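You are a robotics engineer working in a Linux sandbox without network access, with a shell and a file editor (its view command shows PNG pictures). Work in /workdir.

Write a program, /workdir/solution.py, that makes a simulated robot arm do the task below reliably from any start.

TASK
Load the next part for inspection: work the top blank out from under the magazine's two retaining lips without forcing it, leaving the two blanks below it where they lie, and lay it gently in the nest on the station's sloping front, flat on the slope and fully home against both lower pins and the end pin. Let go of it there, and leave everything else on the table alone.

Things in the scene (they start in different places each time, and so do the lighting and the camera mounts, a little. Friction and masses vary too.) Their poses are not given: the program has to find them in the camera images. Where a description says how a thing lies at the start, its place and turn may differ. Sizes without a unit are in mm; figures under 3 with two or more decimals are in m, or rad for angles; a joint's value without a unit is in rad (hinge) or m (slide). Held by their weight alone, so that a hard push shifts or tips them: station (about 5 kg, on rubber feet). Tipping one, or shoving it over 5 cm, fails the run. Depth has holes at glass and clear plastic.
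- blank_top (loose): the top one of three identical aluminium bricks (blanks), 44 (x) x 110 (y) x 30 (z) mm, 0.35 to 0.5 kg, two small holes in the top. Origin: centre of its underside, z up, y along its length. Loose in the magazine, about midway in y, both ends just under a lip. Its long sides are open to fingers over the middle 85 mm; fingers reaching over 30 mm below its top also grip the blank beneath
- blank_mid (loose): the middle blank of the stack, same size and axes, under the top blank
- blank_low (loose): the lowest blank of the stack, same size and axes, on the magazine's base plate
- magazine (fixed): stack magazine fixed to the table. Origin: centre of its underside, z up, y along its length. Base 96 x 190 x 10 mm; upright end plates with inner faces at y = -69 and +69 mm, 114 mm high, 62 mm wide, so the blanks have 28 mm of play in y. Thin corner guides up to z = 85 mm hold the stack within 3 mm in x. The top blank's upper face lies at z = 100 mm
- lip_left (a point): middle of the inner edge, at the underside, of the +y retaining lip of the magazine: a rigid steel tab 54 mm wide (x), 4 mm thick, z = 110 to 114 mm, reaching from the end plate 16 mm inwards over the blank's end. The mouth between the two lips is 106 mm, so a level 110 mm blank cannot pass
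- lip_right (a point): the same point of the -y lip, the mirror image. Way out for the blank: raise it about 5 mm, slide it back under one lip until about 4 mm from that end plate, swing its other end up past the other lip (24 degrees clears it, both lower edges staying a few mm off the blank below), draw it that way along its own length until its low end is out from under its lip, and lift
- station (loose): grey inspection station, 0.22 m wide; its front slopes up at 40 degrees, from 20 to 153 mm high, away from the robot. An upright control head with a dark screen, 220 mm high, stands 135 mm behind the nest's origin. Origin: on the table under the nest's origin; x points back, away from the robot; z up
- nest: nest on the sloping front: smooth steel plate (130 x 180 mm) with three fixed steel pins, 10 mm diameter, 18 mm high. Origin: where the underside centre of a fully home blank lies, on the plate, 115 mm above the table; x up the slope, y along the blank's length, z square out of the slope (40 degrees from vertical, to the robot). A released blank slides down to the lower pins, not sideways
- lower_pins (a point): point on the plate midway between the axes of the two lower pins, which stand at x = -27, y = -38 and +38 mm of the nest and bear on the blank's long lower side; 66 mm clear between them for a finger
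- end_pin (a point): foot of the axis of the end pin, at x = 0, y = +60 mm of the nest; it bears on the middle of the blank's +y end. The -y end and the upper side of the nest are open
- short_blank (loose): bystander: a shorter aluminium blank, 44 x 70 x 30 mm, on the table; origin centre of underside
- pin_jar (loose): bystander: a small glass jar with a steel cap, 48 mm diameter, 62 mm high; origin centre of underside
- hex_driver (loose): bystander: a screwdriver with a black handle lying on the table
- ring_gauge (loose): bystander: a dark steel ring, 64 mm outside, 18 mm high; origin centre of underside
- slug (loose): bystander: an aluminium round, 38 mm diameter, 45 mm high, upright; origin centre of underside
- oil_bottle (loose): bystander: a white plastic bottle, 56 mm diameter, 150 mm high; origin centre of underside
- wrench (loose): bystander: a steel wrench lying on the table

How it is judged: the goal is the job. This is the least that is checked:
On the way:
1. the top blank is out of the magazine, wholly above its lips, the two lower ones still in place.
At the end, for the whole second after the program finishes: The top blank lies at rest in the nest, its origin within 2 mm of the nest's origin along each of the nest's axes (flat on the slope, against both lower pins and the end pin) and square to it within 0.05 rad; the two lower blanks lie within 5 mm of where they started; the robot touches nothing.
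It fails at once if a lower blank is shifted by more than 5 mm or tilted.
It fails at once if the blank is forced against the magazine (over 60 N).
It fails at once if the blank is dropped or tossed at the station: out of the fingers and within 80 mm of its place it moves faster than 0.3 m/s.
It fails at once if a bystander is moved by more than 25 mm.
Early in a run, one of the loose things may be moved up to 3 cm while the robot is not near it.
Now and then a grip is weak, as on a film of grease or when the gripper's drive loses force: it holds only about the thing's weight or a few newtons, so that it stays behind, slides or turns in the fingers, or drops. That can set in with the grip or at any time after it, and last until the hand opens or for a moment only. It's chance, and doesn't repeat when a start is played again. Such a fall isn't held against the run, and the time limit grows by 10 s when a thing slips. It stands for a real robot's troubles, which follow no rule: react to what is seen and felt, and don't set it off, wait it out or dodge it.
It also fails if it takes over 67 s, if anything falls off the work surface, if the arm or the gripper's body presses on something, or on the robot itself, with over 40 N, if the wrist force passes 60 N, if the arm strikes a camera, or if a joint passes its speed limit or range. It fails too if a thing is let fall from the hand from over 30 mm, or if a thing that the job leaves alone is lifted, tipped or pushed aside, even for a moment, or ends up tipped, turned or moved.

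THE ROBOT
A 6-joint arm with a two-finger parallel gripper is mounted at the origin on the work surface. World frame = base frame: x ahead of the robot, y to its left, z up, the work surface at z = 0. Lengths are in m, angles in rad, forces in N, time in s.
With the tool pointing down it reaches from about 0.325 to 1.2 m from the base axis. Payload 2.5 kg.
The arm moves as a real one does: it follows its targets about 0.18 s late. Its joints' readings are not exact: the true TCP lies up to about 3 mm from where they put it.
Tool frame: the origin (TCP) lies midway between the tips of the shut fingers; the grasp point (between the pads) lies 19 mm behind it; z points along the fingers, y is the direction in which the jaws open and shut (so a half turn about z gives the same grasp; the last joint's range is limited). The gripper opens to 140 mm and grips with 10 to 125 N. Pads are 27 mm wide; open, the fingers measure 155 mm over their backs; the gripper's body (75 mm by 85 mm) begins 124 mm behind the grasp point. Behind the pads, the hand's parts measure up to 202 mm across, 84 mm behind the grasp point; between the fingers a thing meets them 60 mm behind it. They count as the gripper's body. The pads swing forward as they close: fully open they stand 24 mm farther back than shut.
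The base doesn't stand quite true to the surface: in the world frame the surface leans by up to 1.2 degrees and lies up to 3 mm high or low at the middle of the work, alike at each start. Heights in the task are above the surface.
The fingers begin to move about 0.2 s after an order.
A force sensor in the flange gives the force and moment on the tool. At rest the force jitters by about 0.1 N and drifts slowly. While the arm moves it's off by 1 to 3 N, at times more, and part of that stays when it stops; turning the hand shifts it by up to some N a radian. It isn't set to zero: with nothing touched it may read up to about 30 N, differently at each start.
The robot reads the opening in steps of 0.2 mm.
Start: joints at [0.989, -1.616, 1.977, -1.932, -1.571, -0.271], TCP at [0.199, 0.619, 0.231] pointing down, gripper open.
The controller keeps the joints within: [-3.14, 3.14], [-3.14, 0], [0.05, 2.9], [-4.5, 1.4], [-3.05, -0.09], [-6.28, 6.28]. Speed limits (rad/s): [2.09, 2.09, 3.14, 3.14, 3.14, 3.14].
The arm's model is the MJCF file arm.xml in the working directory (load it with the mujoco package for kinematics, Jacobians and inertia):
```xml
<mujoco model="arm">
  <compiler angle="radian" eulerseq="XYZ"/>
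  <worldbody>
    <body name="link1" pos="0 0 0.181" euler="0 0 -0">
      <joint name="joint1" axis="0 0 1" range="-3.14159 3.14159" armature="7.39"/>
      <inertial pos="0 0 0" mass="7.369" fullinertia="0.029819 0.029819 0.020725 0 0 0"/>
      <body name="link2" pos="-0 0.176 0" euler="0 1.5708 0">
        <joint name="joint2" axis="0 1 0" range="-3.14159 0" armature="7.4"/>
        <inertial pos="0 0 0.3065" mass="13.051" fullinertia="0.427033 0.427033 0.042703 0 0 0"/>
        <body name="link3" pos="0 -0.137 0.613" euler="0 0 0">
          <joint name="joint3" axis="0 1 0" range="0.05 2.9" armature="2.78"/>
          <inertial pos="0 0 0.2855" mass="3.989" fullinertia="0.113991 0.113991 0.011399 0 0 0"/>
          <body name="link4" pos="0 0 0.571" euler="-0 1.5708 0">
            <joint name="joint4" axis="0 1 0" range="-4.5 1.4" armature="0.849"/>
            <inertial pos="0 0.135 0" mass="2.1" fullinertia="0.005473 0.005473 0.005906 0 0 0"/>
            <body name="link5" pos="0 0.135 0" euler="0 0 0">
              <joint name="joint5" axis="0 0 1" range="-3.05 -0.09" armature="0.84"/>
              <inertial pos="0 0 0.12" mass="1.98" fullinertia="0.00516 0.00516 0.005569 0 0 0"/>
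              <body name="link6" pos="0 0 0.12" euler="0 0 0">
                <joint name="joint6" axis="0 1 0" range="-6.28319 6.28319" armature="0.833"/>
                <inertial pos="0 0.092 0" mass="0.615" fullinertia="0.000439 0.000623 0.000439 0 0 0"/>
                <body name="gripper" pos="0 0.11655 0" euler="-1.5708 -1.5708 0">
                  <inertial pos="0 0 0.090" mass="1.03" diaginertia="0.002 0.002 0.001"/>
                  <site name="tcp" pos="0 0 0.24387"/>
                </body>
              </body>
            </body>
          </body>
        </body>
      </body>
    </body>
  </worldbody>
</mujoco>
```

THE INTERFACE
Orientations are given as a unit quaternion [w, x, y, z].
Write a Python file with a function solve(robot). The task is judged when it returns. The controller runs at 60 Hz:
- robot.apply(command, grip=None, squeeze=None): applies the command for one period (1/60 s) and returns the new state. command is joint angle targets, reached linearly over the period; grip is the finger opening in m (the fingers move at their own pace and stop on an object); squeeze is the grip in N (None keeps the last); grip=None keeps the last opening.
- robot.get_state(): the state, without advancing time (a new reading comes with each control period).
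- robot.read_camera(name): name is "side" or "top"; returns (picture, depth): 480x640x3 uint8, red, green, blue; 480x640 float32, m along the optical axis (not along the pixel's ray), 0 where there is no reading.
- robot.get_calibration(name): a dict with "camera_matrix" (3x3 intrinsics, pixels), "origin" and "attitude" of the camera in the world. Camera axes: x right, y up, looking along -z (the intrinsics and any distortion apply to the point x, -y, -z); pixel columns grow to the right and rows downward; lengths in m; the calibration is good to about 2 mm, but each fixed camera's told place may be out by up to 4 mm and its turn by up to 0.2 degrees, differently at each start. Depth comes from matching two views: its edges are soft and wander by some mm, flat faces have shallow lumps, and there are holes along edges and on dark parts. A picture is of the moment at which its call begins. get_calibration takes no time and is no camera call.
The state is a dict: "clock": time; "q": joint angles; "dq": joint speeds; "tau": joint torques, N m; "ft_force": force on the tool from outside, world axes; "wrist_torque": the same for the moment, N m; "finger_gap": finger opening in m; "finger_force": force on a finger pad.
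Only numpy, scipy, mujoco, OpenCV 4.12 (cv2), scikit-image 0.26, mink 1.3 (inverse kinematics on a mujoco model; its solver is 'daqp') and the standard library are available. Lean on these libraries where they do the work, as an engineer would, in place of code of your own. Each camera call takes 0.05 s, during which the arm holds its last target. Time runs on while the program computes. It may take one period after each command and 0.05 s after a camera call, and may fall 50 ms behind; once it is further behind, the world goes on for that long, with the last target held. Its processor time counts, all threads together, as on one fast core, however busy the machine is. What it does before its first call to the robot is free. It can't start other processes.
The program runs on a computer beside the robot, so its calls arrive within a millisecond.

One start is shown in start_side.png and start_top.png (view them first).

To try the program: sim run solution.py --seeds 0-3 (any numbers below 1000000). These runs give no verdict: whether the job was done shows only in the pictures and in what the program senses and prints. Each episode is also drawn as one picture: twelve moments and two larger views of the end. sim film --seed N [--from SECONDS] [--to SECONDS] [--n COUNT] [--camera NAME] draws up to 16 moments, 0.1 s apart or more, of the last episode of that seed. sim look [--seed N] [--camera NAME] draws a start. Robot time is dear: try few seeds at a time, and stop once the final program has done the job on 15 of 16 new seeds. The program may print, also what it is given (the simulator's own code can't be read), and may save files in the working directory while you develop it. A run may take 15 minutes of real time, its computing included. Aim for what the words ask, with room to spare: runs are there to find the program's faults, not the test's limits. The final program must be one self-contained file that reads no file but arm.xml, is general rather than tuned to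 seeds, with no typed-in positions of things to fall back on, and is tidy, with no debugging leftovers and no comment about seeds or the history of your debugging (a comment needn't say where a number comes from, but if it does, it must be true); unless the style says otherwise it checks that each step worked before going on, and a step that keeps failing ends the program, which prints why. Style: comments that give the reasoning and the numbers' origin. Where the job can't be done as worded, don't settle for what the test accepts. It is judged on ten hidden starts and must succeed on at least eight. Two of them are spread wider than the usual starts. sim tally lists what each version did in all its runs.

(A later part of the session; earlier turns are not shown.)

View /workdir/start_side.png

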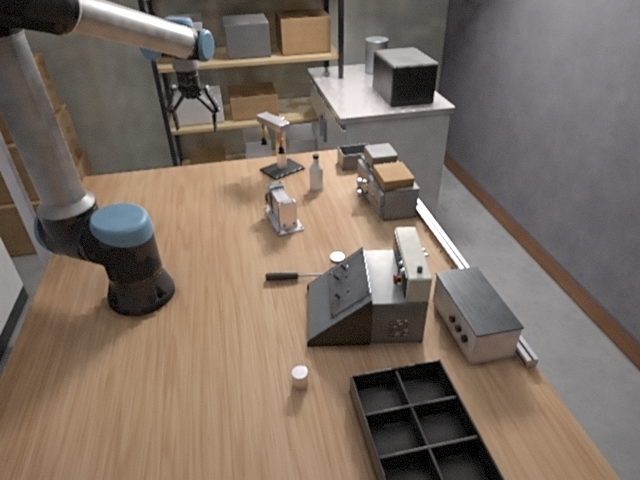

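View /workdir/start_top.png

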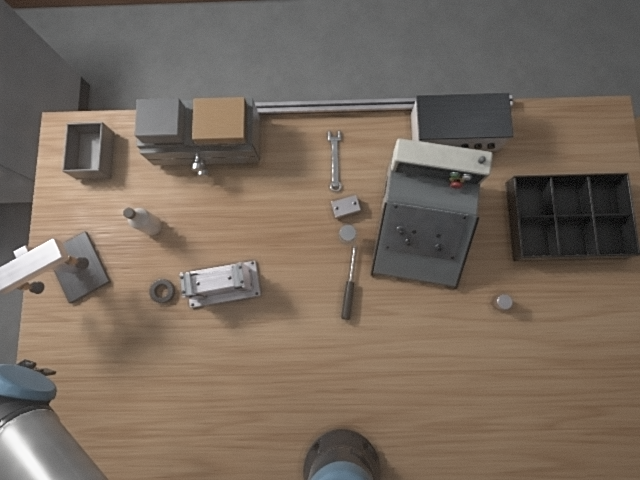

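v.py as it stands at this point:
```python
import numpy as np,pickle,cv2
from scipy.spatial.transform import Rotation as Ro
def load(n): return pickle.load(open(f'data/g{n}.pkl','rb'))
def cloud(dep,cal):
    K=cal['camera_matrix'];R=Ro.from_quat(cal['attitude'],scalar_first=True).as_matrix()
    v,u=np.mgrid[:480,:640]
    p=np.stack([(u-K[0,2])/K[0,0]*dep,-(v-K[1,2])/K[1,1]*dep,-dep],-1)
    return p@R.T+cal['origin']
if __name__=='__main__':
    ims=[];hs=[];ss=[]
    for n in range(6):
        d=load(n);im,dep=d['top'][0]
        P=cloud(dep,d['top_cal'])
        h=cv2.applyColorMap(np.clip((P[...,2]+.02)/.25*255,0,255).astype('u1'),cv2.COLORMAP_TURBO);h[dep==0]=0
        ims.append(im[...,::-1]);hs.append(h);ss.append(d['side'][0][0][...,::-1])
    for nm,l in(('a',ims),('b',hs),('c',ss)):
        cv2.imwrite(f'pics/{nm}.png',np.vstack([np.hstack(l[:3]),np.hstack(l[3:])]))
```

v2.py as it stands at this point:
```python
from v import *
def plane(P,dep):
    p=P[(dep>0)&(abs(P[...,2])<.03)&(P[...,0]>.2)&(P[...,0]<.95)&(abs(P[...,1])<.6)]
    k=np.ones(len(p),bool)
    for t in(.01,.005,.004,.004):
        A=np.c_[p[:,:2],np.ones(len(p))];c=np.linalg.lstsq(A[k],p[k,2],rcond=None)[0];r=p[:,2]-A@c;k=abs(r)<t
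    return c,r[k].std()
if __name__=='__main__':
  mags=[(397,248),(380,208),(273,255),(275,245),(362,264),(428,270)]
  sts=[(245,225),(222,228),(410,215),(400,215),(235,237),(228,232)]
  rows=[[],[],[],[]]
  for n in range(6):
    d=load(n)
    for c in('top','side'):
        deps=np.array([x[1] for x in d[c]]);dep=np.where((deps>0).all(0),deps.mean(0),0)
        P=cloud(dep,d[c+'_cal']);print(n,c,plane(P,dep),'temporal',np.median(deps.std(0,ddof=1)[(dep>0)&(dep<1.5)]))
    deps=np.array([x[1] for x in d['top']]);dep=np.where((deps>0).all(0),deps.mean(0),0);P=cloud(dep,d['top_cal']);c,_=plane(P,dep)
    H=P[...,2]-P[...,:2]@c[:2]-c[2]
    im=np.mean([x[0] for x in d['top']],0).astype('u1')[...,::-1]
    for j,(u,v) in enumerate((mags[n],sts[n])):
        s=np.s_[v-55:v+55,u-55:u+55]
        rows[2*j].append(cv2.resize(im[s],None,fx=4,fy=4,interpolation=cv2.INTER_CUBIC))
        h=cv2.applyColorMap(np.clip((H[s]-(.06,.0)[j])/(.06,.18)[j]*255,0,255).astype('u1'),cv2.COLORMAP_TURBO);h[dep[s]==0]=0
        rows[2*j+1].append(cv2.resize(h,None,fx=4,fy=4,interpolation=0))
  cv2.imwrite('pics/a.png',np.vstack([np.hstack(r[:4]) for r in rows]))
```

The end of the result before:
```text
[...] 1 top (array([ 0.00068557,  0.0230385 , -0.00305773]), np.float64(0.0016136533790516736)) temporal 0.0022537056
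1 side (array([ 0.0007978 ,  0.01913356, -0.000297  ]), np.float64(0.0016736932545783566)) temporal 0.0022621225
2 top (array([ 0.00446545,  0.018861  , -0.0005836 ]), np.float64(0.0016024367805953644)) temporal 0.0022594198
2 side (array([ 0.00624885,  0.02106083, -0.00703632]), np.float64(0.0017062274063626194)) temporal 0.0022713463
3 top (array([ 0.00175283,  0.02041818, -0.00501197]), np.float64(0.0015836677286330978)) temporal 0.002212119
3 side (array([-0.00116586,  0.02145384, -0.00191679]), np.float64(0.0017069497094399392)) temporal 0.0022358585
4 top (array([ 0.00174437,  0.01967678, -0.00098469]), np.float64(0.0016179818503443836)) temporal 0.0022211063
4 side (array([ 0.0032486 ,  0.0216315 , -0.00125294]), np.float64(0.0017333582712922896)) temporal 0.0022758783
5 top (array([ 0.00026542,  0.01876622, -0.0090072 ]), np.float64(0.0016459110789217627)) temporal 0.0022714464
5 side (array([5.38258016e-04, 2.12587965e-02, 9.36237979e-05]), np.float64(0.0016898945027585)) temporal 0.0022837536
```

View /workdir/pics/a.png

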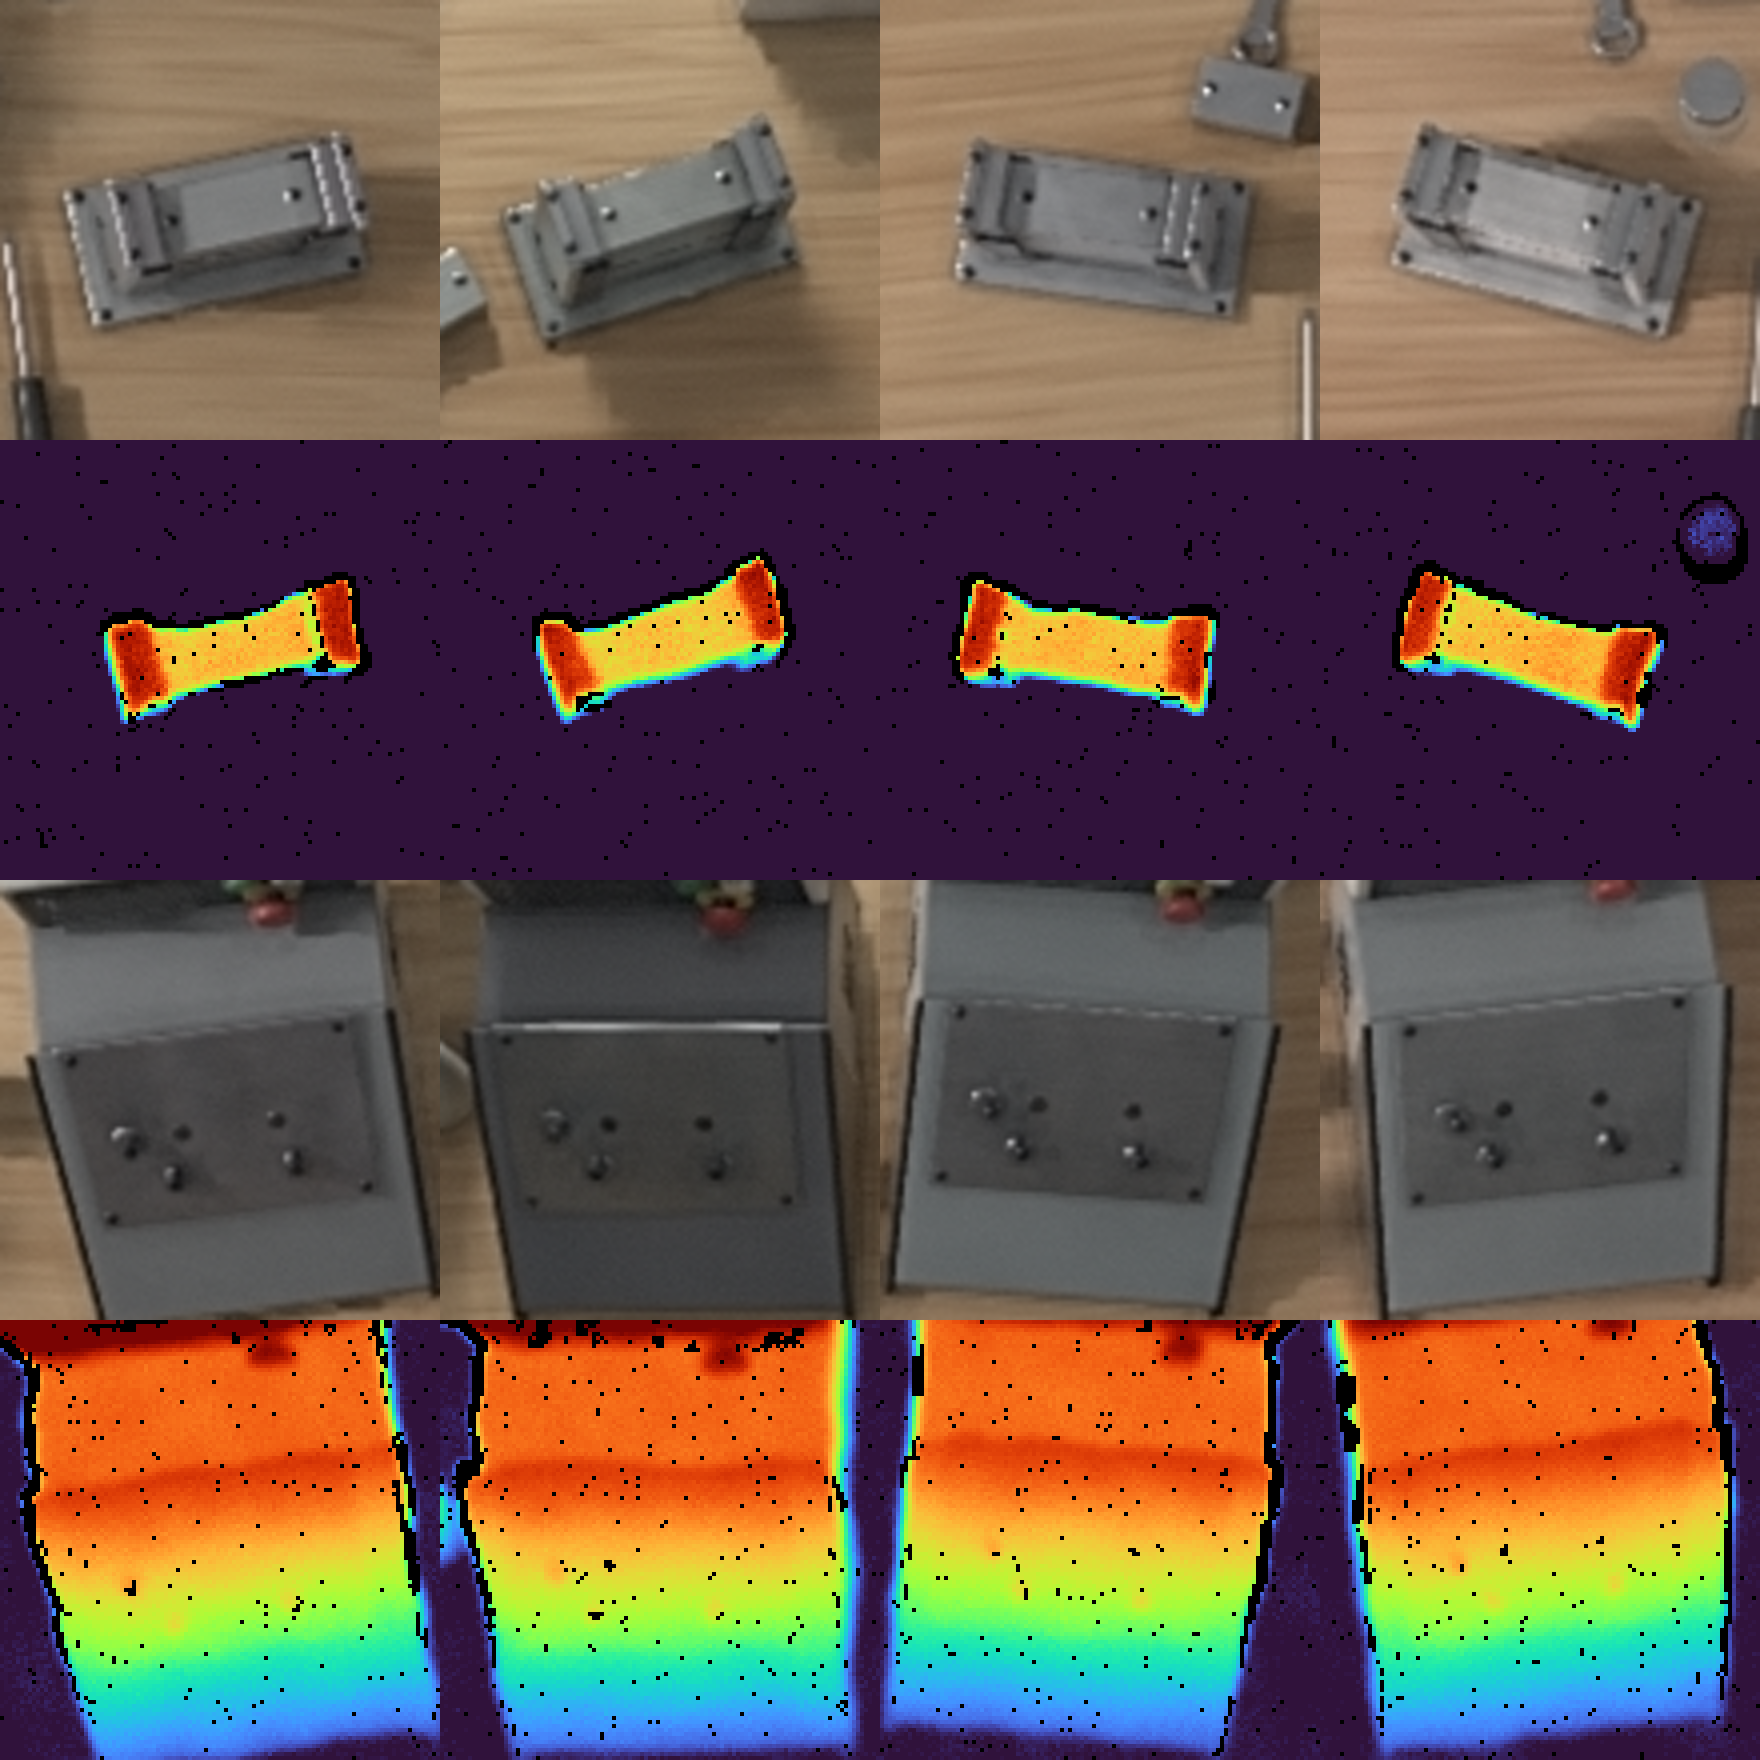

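```bash
cd /workdir; cat > v3.py <<'E'
from v import *
from scipy import ndimage as ni
from scipy.optimize import least_squares
def pose(R=np.eye(3),p=(0,0,0)):
    T=np.eye(4);T[:3,:3]=R;T[:3,3]=p;return T
def rot(a,t): return pose(Ro.from_euler(a,t).as_matrix())
def tr(x,y,z): return pose(p=(x,y,z))
def app(T,p): return np.asarray(p)@T[:3,:3].T+T[:3,3]
inv=np.linalg.inv
class View:
    def __init__(s,frames,cal):
        deps=np.array([f[1] for f in frames]);n=(deps>0).sum(0)
        s.depth=deps.sum(0)/np.maximum(n,1);s.ok=n>len(frames)/2
        s.rgb=np.mean([f[0] for f in frames],0).astype('f4');s.K=cal['camera_matrix']
        s.cam=pose(Ro.from_quat(cal['attitude'],scalar_first=True).as_matrix(),cal['origin'])
        s.P=cloud(s.depth,cal)
    def pix(s,p):
        c=app(inv(s.cam),p);return np.stack([s.K[0,2]+s.K[0,0]*c[...,0]/-c[...,2],s.K[1,2]+s.K[1,1]*c[...,1]/c[...,2]],-1)
    def rect(s,T,hx,hy,r=.0005):
        x,y=np.meshgrid(np.arange(hx,-hx-r/2,-r),np.arange(hy,-hy-r/2,-r),indexing='ij')
        uv=s.pix(app(T,np.stack([x,y,0*x],-1))).astype('f4')
        return cv2.remap(s.rgb,uv[...,0],uv[...,1],cv2.INTER_CUBIC)
from v2 import plane
def table(V):
    c,_=plane(V.P,V.depth*V.ok);n=np.r_[-c[:2],1];n/=np.linalg.norm(n)
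    return pose(Ro.align_vectors([n],[[0,0,1]])[0].as_matrix(),(0,0,c[2]))
def mag(V,T):
    Q=app(inv(T),V.P);m=V.ok&(Q[...,2]>.08);lab,n=ni.label(m)
    for i in range(1,n+1):
        q=Q[lab==i]
        if len(q)<300 or not .105<np.percentile(q[:,2],95)<.125: continue
        q=q[q[:,2]>.092]
        (cx,cy),(a,b),an=cv2.minAreaRect(q[:,:2].astype('f4'))
        if .13<max(a,b)<.19 and .045<min(a,b)<.085:
            w,v=np.linalg.eigh(np.cov(q[:,:2].T));d=v[:,1]*np.sign(v[1,1]);yaw=np.arctan2(-d[0],d[1])
            print('mag',np.round([cx,cy,a,b,an,np.degrees(yaw)],4),q.mean(0))
            return T@tr(cx,cy,0)@rot('z',yaw)
def station(V,T):
    Q=app(inv(T),V.P);w=V.ok.astype('f4')
    S=cv2.GaussianBlur(Q*w[...,None],(0,0),2)/np.maximum(cv2.GaussianBlur(w,(0,0),2),1e-3)[...,None]
    N=np.cross(np.gradient(S,axis=0),np.gradient(S,axis=1));N/=np.linalg.norm(N,axis=-1,keepdims=True)+1e-12
    m=V.ok&(abs(np.degrees(np.arccos(abs(N[...,2])))-40)<12)&(Q[...,2]>.025)&(Q[...,2]<.15)
    m=ni.binary_opening(ni.binary_closing(m,iterations=1),iterations=4);lab,n=ni.label(m);i=np.argmax(np.bincount(lab[m]));q=Q[(lab==i)&V.ok]
    c=q.mean(0);n=np.linalg.svd(q-c,full_matrices=False)[2][2];n*=np.sign(n[2]);yaw=np.arctan2(-n[1],-n[0])
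    F=tr(*c)@rot('z',yaw)@rot('y',-np.radians(40));F=F@tr((.115-c[2])/np.sin(np.radians(40)),0,0)
    l=app(inv(F),Q[V.ok]);l=l[(abs(l[:,2])<.008)&(abs(l[:,0]+.03)<.06)&(abs(l[:,1])<.15)];y=np.percentile(l[:,1],[2,98])
    print('st',F[:3,3],np.degrees([yaw,np.arccos(n[2])]),y,len(q))
    return T@F@tr(0,y.mean(),0)
if __name__=='__main__':
  A=[];B=[];C=[];D=[]
  for n in range(6):
    d=load(n);V=View(d['top'],d['top_cal']);T=table(V);M=mag(V,T);N=station(V,T)
    A.append(V.rect(M@tr(0,0,.114),.07,.13));B.append(V.rect(N,.15,.13));D.append(V.rect(M@tr(0,0,.01),.07,.13))
    l=app(inv(N),V.P[V.ok]);l=l[(abs(l[:,2])<.02)&(abs(l[:,1])<.03)]
    print([round(1000*np.median(l[abs(l[:,0]-x)<.005,2]),1) for x in np.arange(-.13,.08,.015)])
  cv2.imwrite('pics/a.png',np.clip(np.vstack([np.hstack(r[:4]) for r in(A,D,B)])[...,::-1]*1.3,0,255).astype('u1'))
E
python v3.py
```

View /workdir/pics/a.png

```text
mag [ 0.5412 -0.1677  0.0575  0.1569 13.935  14.3959] [ 0.53878475 -0.16399988  0.10426505]
st [0.56399925 0.22092884 0.115     ] [ 9.6706135  41.33637507] [-0.1040434  0.108099 ] 4817
[np.float64(-1.2), np.float64(-1.5), np.float64(-2.9), np.float64(-3.9), np.float64(-2.8), np.float64(0.2), np.float64(0.1), np.float64(0.9), np.float64(2.1), np.float64(1.5), np.float64(1.6), np.float64(1.8), np.float64(1.1), np.float64(-8.7), np.float64(nan)]
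mag [ 0.6614 -0.1384  0.0622  0.1589 13.5066 15.0357] [ 0.65834551 -0.13791508  0.10284421]
st [0.59139273 0.27085964 0.115     ] [-1.20378219 41.46889914] [-0.10551617  0.10701214] 4724
[np.float64(-3.0), np.float64(-1.5), np.float64(-0.9), np.float64(-1.6), np.float64(-0.5), np.float64(1.5), np.float64(1.9), np.float64(1.8), np.float64(1.1), np.float64(1.1), np.float64(1.5), np.float64(1.9), np.float64(1.4), np.float64(-12.8), np.float64(nan)]
mag [ 5.55900e-01  1.43700e-01  1.57700e-01  6.16000e-02  7.50771e+01
 -1.44451e+01] [0.55311932 0.14244451 0.10342058]
st [ 0.60629908 -0.21169713  0.115     ] [-9.79887914 41.47495875] [-0.10314669  0.10715952] 4840
[np.float64(-1.7), np.float64(-1.4), np.float64(-2.1), np.float64(-1.4), np.float64(0.3), np.float64(2.9), np.float64(2.7), np.float64(2.2), np.float64(0.7), np.float64(0.1), np.float64(1.1), np.float64(1.5), np.float64(1.3), np.float64(-8.0), np.float64(nan)]
mag [ 5.66400e-01  1.32600e-01  1.57800e-01  5.90000e-02  7.33539e+01
 -1.71078e+01] [0.5651236  0.13097488 0.10369216]
st [ 0.62200989 -0.19491534  0.115     ] [ 5.81592719 41.50231749] [-0.10578307  0.10592443] 4786
[np.float64(-3.3), np.float64(-2.2), np.float64(-2.4), np.float64(-2.9), np.float64(-2.2), np.float64(1.8), np.float64(2.9), np.float64(2.6), np.float64(2.7), np.float64(2.5), np.float64(2.0), np.float64(1.6), np.float64(1.9), np.float64(-11.6), np.float64(nan)]
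mag [ 0.5045 -0.0875  0.0606  0.1584 13.9362 12.5849] [ 0.49976714 -0.08539011  0.10365424]
st [0.59189264 0.22643749 0.115     ] [ 2.4993709  42.12747527] [-0.10709587  0.10615424] 4882
[np.float64(-3.2), np.float64(-4.1), np.float64(-3.6), np.float64(-3.1), np.float64(-1.2), np.float64(2.1), np.float64(2.4), np.float64(1.6), np.float64(1.6), np.float64(1.5), np.float64(1.1), np.float64(2.6), np.float64(3.5), np.float64(-11.1), np.float64(nan)]
mag [ 0.5213 -0.262   0.0574  0.1553 10.7041 10.9874] [ 0.51790955 -0.25930455  0.10346612]
st [0.55482414 0.26114854 0.115     ] [11.10173269 41.49490606] [-0.1044451   0.10791534] 4731
[np.float64(-2.6), np.float64(-2.6), np.float64(-2.1), np.float64(-1.5), np.float64(-1.1), np.float64(1.4), np.float64(0.5), np.float64(-0.8), np.float64(0.3), np.float64(2.4), np.float64(2.7), np.float64(2.4), np.float64(2.1), np.float64(-6.5), np.float64(nan)]
numpy/_core/fromnumeric.py:3860: RuntimeWarning: Mean of empty slice.
  return _methods._mean(a, axis=axis, dtype=dtype,
numpy/_core/_methods.py:144: RuntimeWarning: invalid value encountered in scalar divide
  ret = ret.dtype.type(ret / rcount)
```

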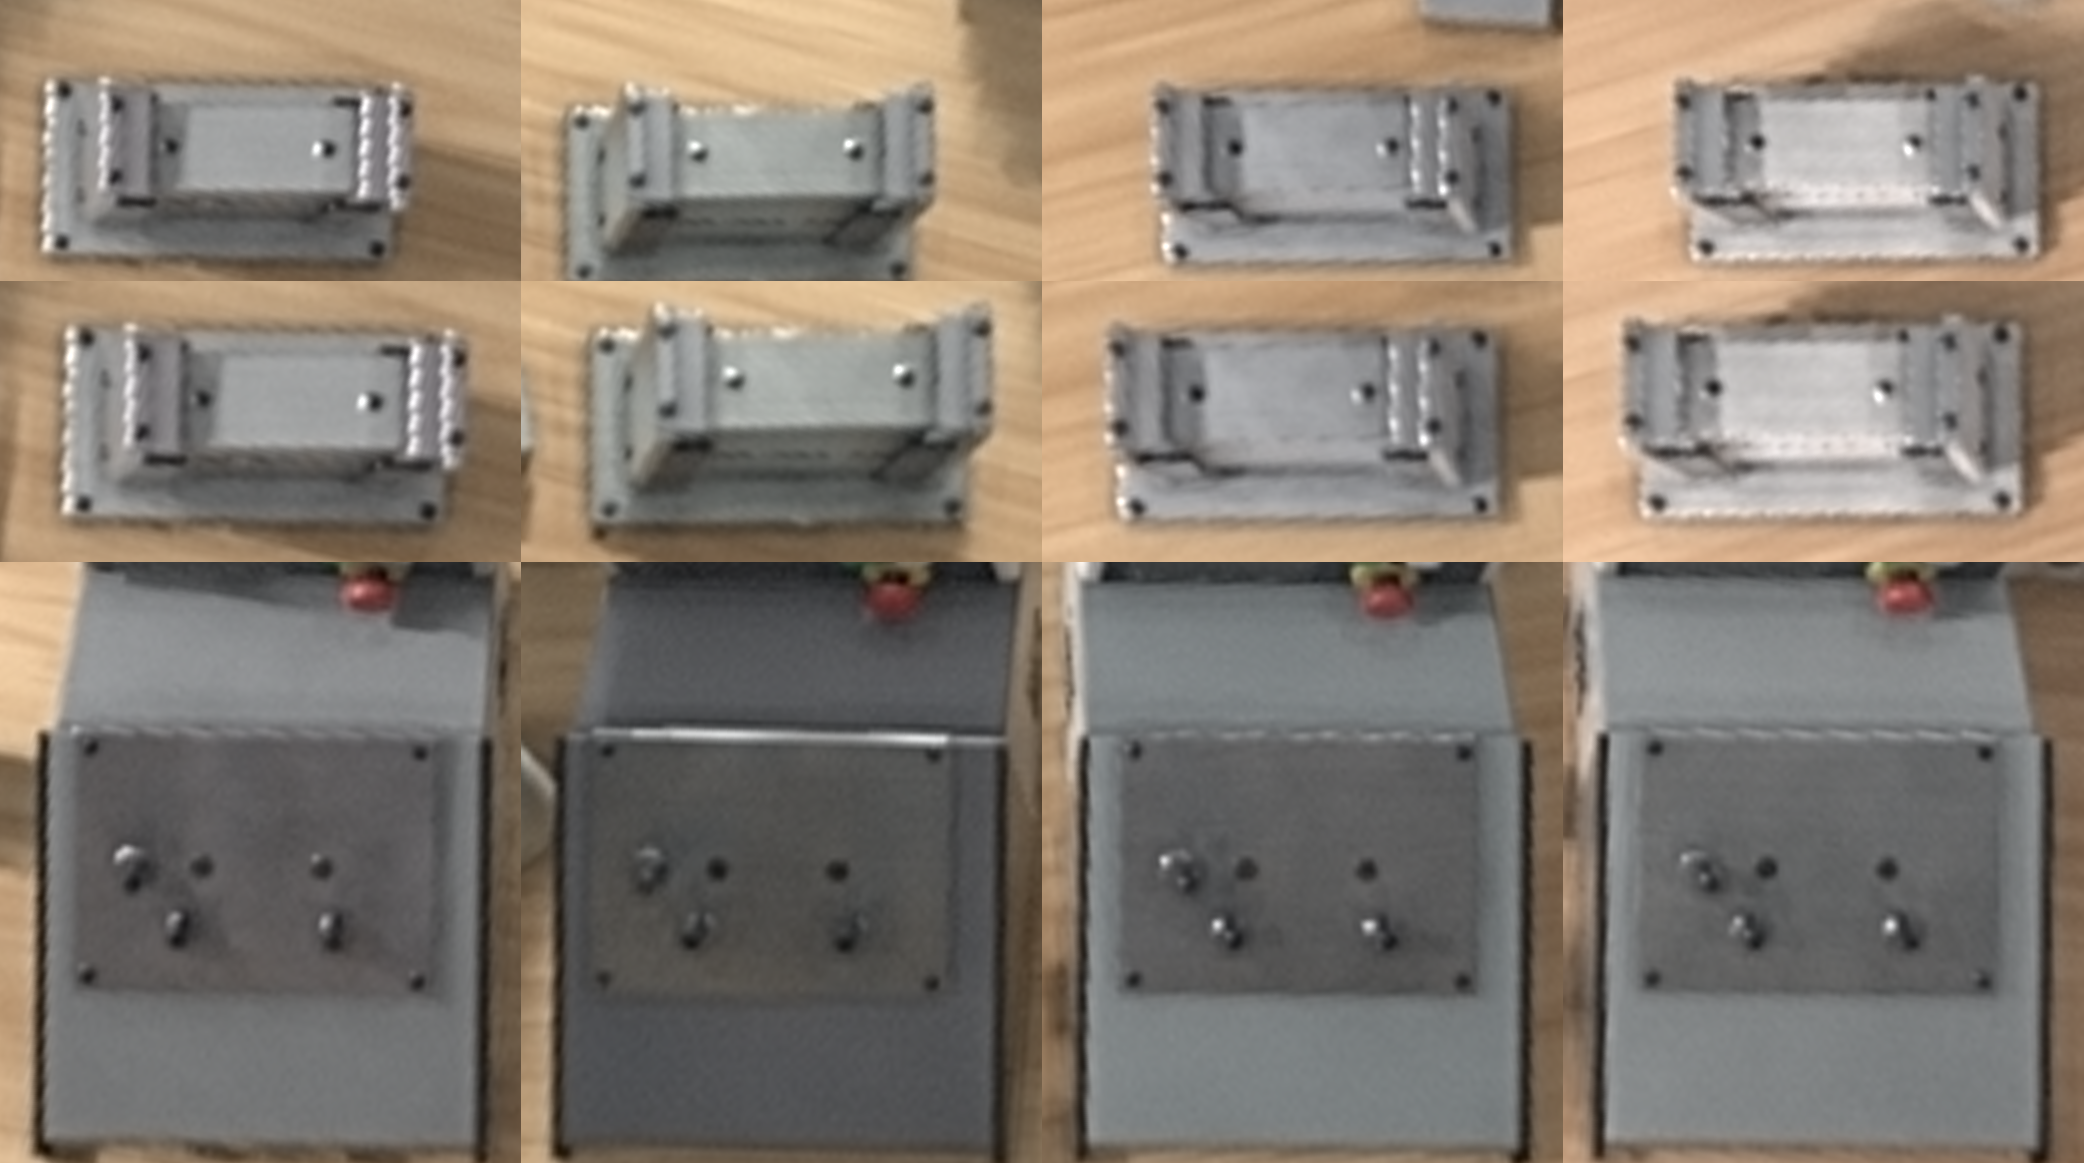

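```bash
cd /workdir; cat > v4.py <<'E'
from v3 import *
from scipy.optimize import minimize
def dark(V):
    g=np.log(V.rgb.mean(2)+8)
    return cv2.GaussianBlur(cv2.morphologyEx(g,cv2.MORPH_BLACKHAT,cv2.getStructuringElement(cv2.MORPH_ELLIPSE,(7,7))),(0,0),.8)
def quad(x,y,z): return [(a*x,b*y,z) for a in(-1,1) for b in(-1,1)]
def fit(V,D,F,marks):
    def score(p):
        p=np.atleast_2d(p);c,s=np.cos(p[:,2:3]),np.sin(p[:,2:3]);m=np.array(marks)
        P=np.stack([p[:,:1]+c*m[:,0]-s*m[:,1],p[:,1:2]+s*m[:,0]+c*m[:,1],0*c+m[:,2]],-1)
        uv=V.pix(app(F,P));return np.sqrt(np.maximum(ni.map_coordinates(D,[uv[...,1],uv[...,0]],order=3),0))
    G=np.mgrid[-.01:.0101:.001,-.01:.0101:.001,-.06:.061:.01].reshape(3,-1).T
    p=G[score(G).sum(1).argmax()]
    G=p+np.mgrid[-1:1.01:.2,-1:1.01:.2,-1:1.01:.2].reshape(3,-1).T*[.001,.001,.01];S=score(G);i=S.sum(1).argmax();p=G[i]
    print(np.round(p*[1e3,1e3,57.3],1),np.round(S[i]**2,2))
    F=F@tr(p[0],p[1],0)@rot('z',p[2])
    g=np.mgrid[-.003:.0031:.0002,-.003:.0031:.0002,0:1].reshape(3,-1).T;o=[]
    for m in marks:
        uv=V.pix(app(F,g+m));o.append((g+m)[ni.map_coordinates(D,[uv[:,1],uv[:,0]],order=3).argmax()][:2])
    return F,np.array(o)*1000
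if __name__=='__main__':
  a=[];b=[]
  for n in range(6):
    d=load(n);V=View(d['top'],d['top_cal']);T=table(V);M=mag(V,T);N=station(V,T);D=dark(V)
    M,o=fit(V,D,M,quad(.04,.087,.011)+quad(.019,.074,.115));a.append(o)
    N,o=fit(V,D,N@tr(-.002,0,.002),quad(.057,.082,0)+[(0,.03,0),(0,-.03,0)]);b.append(o)
  print(np.c_[np.median(a,0),np.std(a,0)].round(1),np.c_[np.median(b,0),np.std(b,0)].round(1),sep='\n')
E
python v4.py
cat > mk.py <<'E'
import re,sys
src=''
for f in('v','v2','v3','v4'):
    s=open(f+'.py').read().split("if __name__")[0];src+=re.sub(r'from v\d? import .*\n','',s)
open(sys.argv[2],'w').write(src+open(sys.argv[1]).read())
E
cat > e1_.py <<'E'
import mujoco,mink,time
class Arm:
    def __init__(s,r):
        s.m=mujoco.MjModel.from_xml_path('arm.xml');s.c=mink.Configuration(s.m);s.d=mujoco.MjData(s.m);s.task=mink.FrameTask('tcp','site',1,1)
        s.r=r;s.s=r.get_state();s.q=s.s['q'].copy();s.T=s.fk(s.q);s.log=[];s.tag=0
    def fk(s,q):
        s.d.qpos[:]=q;mujoco.mj_kinematics(s.m,s.d);return pose(s.d.site_xmat[0].reshape(3,3),s.d.site_xpos[0])
    def step(s,T=None,**k):
        if T is not None:
            s.c.update(s.q);s.task.set_target(mink.SE3.from_matrix(T))
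            for _ in range(2): s.c.integrate_inplace(mink.solve_ik(s.c,[s.task],1,'daqp',1e-9),1)
            s.q=s.c.q.copy();s.T=T
        s.s=s.r.apply(s.q,**k);s.log.append(dict(s.s,T=s.T,A=s.fk(s.s['q']),tag=s.tag,qc=s.q))
    def wait(s,t,**k):
        for _ in range(int(t*60)): s.step(**k)
    def move(s,T,t):
        A=s.T;rv=Ro.from_matrix(A[:3,:3].T@T[:3,:3]).as_rotvec();n=int(t*60)
        for i in range(1,n+1):
            u=i/n;u=u**3*(10-15*u+6*u*u);s.step(pose(A[:3,:3]@Ro.from_rotvec(rv*u).as_matrix(),A[:3,3]*(1-u)+T[:3,3]*u))
    def f(s,n=1): return np.mean([l['ft_force'] for l in s.log[-n:]],0)
    def touch(s,d,L,v,F):
        s.wait(.4);f0=s.f(6);A=s.T
        for x in np.arange(0,L,v/60):
            s.step(tr(*(d*x))@A)
            if -(s.f()-f0)@d>F:
                C=s.log[-1]['A'];x=(C[:3,3]-A[:3,3])@d;s.step(tr(*(d*(x-.0003)))@A);s.wait(.4);return C
def solve(r):
    a=Arm(r);V=View([r.read_camera('top') for _ in range(4)],r.get_calibration('top'));T=table(V);M=mag(V,T);D=dark(V)
    M,o=fit(V,D,M,quad(.04,.087,.011)+quad(.019,.074,.115))
    H=pose(np.array([[0,-1,0],[-1,0,0],[0,0,-1.]]));print(a.T)
    if (M@H)[:3,0]@a.T[:3,0]<0: H=H@rot('z',np.pi)
    at=lambda x,y,z:M@tr(x,y,z)@H
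    shots=[]
    def shot(): shots.append({c:r.read_camera(c) for c in('top','side')})
    a.tag=1;a.step(grip=0,squeeze=20);a.move(at(0,0,.3),2.2);a.tag=2;a.move(at(0,0,.115),1);a.tag=3
    C=a.touch(-M[:3,2],.03,.01,3);z=(inv(M)@C)[2,3];print('top',(inv(M)@C)[:3,3]);shot();M=M@tr(0,0,z-.1)
    for k,sg in((4,1),(5,-1)):
        a.tag=k;a.move(at(0,sg*.028,.105),.7);C=a.touch(sg*M[:3,1],.025,.01,3);print('lip',(inv(M)@C)[:3,3])
    a.tag=6;a.move(at(0,0,.125),.6);a.wait(1,grip=.075);a.move(at(0,0,.078),.8);a.wait(.5);shot();a.tag=7
    for g in np.arange(.075,.035,-.0003):
        a.step(grip=g,squeeze=10)
        if np.linalg.norm(a.f()-a.f(30))>15:break
    a.wait(.5);a.tag=8;a.wait(.6,squeeze=40);shot();a.tag=9;a.move(at(0,0,.083),.5);a.wait(.5);a.tag=10
    for k,sg in((10,1),(11,-1)):
        a.tag=k;a.move(at(0,sg*.005,.083),.6);C=a.touch(sg*M[:3,1],.025,.01,3);print('end',(inv(M)@C)[:3,3])
    a.tag=12;a.move(at(0,0,.083),.5);C=a.touch(M[:3,2],.012,.006,3);print('up',None if C is None else (inv(M)@C)[:3,3])
    a.tag=13;a.move(at(0,0,.083),.5);C=a.touch(-M[:3,2],.012,.006,3);print('down',None if C is None else (inv(M)@C)[:3,3])
    a.tag=14;a.wait(1,grip=.07)
    pickle.dump((a.log,M,shots),open('data/e1.pkl','wb'))
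E
python mk.py e1_.py e1.py; sim run e1.py --seeds 0
```

```text
mag [ 0.5412 -0.1677  0.0575  0.1569 13.935  14.3959] [ 0.53878475 -0.16399988  0.10426505]
st [0.56399925 0.22092884 0.115     ] [ 9.6706135  41.33637507] [-0.1040434  0.108099 ] 4817
[-2.   0.4 -1.4] [0.54 0.62 0.45 0.7  0.34 0.41 0.65 0.42]
[ 0.8  1.6 -0.9] [0.54 0.52 0.47 0.47 0.4  0.33]
mag [ 0.6614 -0.1384  0.0622  0.1589 13.5066 15.0357] [ 0.65834551 -0.13791508  0.10284421]
st [0.59139273 0.27085964 0.115     ] [-1.20378219 41.46889914] [-0.10551617  0.10701214] 4724
[-2.6  0.2  0.3] [0.41 0.35 0.02 0.52 0.42 0.45 0.51 0.48]
[ 0.   4.4 -0.8] [0.38 0.31 0.37 0.42 0.47 0.48]
mag [ 5.55900e-01  1.43700e-01  1.57700e-01  6.16000e-02  7.50771e+01
 -1.44451e+01] [0.55311932 0.14244451 0.10342058]
st [ 0.60629908 -0.21169713  0.115     ] [-9.79887914 41.47495875] [-0.10314669  0.10715952] 4840
[-1.2 -2.8  0.6] [0.54 0.58 0.55 0.24 0.38 0.4  0.37 0.42]
[ 0.2  0.8 -0.3] [0.48 0.45 0.51 0.44 0.37 0.44]
mag [ 5.66400e-01  1.32600e-01  1.57800e-01  5.90000e-02  7.33539e+01
 -1.71078e+01] [0.5651236  0.13097488 0.10369216]
st [ 0.62200989 -0.19491534  0.115     ] [ 5.81592719 41.50231749] [-0.10578307  0.10592443] 4786
[ 1.4 -2.8  0.3] [0.67 0.59 0.65 0.09 0.36 0.35 0.38 0.45]
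[ 0.8  1.4 -0.6] [0.44 0.41 0.58 0.49 0.45 0.46]
mag [ 0.5045 -0.0875  0.0606  0.1584 13.9362 12.5849] [ 0.49976714 -0.08539011  0.10365424]
st [0.59189264 0.22643749 0.115     ] [ 2.4993709  42.12747527] [-0.10709587  0.10615424] 4882
[-3.  -1.  -0.5] [0.48 0.56 0.13 0.73 0.41 0.53 0.46 0.39]
[-0.6  3.4 -0.6] [0.4  0.46 0.49 0.56 0.41 0.42]
mag [ 0.5213 -0.262   0.0574  0.1553 10.7041 10.9874] [ 0.51790955 -0.25930455  0.10346612]
st [0.55482414 0.26114854 0.115     ] [11.10173269 41.49490606] [-0.1044451   0.10791534] 4731
[-2.  -1.  -0.6] [0.57 0.65 0.17 0.72 0.35 0.49 0.56 0.51]
[ 2.   3.4 -0.3] [0.5  0.47 0.49 0.42 0.4  0.36]
[[-41.2 -85.2   0.4   0.8]
 [-41.5  86.2   0.2   0.7]
 [ 38.9 -88.2   2.    1.9]
 [ 41.1  87.5   1.4   1.4]
 [-17.6 -72.5   0.4   0.4]
 [-17.9  71.5   0.5   0.3]
 [ 18.4 -72.4   0.4   0.4]
 [ 18.3  71.8   0.2   0.3]]
[[-56.9 -81.4   0.4   0.5]
 [-56.8  83.2   0.2   0.4]
 [ 57.6 -81.    0.2   0.4]
 [ 57.8  82.8   0.4   0.3]
 [ -1.5  27.    0.2   0.1]
 [ -1.2 -33.    0.2   0. ]]
seed 0: stopped at 22.14 s: the force at the wrist passed 60 N (22.14 s, 0.11 s of it while the program computed)
  peaks (forces smoothed over 0.04 s; joint_speed as a share of its limit): {'wrist_N': 60.74, 'joint_speed': 0.48}
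  printed:
    mag [ 5.66600e-01  1.32700e-01  1.57700e-01  5.91000e-02  7.34163e+01
     -1.71658e+01] [0.56519338 0.13089931 0.10374609]
    [ 1.2 -3.   0.5] [0.65 0.59 0.66 0.09 0.36 0.36 0.37 0.45]
    [[ 3.05800268e-01  9.52095686e-01 -3.90482357e-06  1.98791712e-01]
     [ 9.52095686e-01 -3.05800268e-01 -1.88021290e-05  6.18857921e-01]
     [-1.90955220e-05  2.03193040e-06 -1.00000000e+00  2.31198578e-01]
     [ 0.00000000e+00  0.00000000e+00  0.00000000e+00  1.00000000e+00]]
    top [6.03470720e-05 6.53969238e-07 9.97945391e-02]
    lip [5.44317619e-06 3.53199319e-02 1.04990536e-01]
    lip [-8.79631780e-08 -4.38523174e-02  1.05010329e-01]
    end [-0.00201852  0.01467701  0.08159583]
seed 0 drawn, picture: /workdir/pics/film_7_0.png
1 run
```

View /workdir/pics/film_7_0.png

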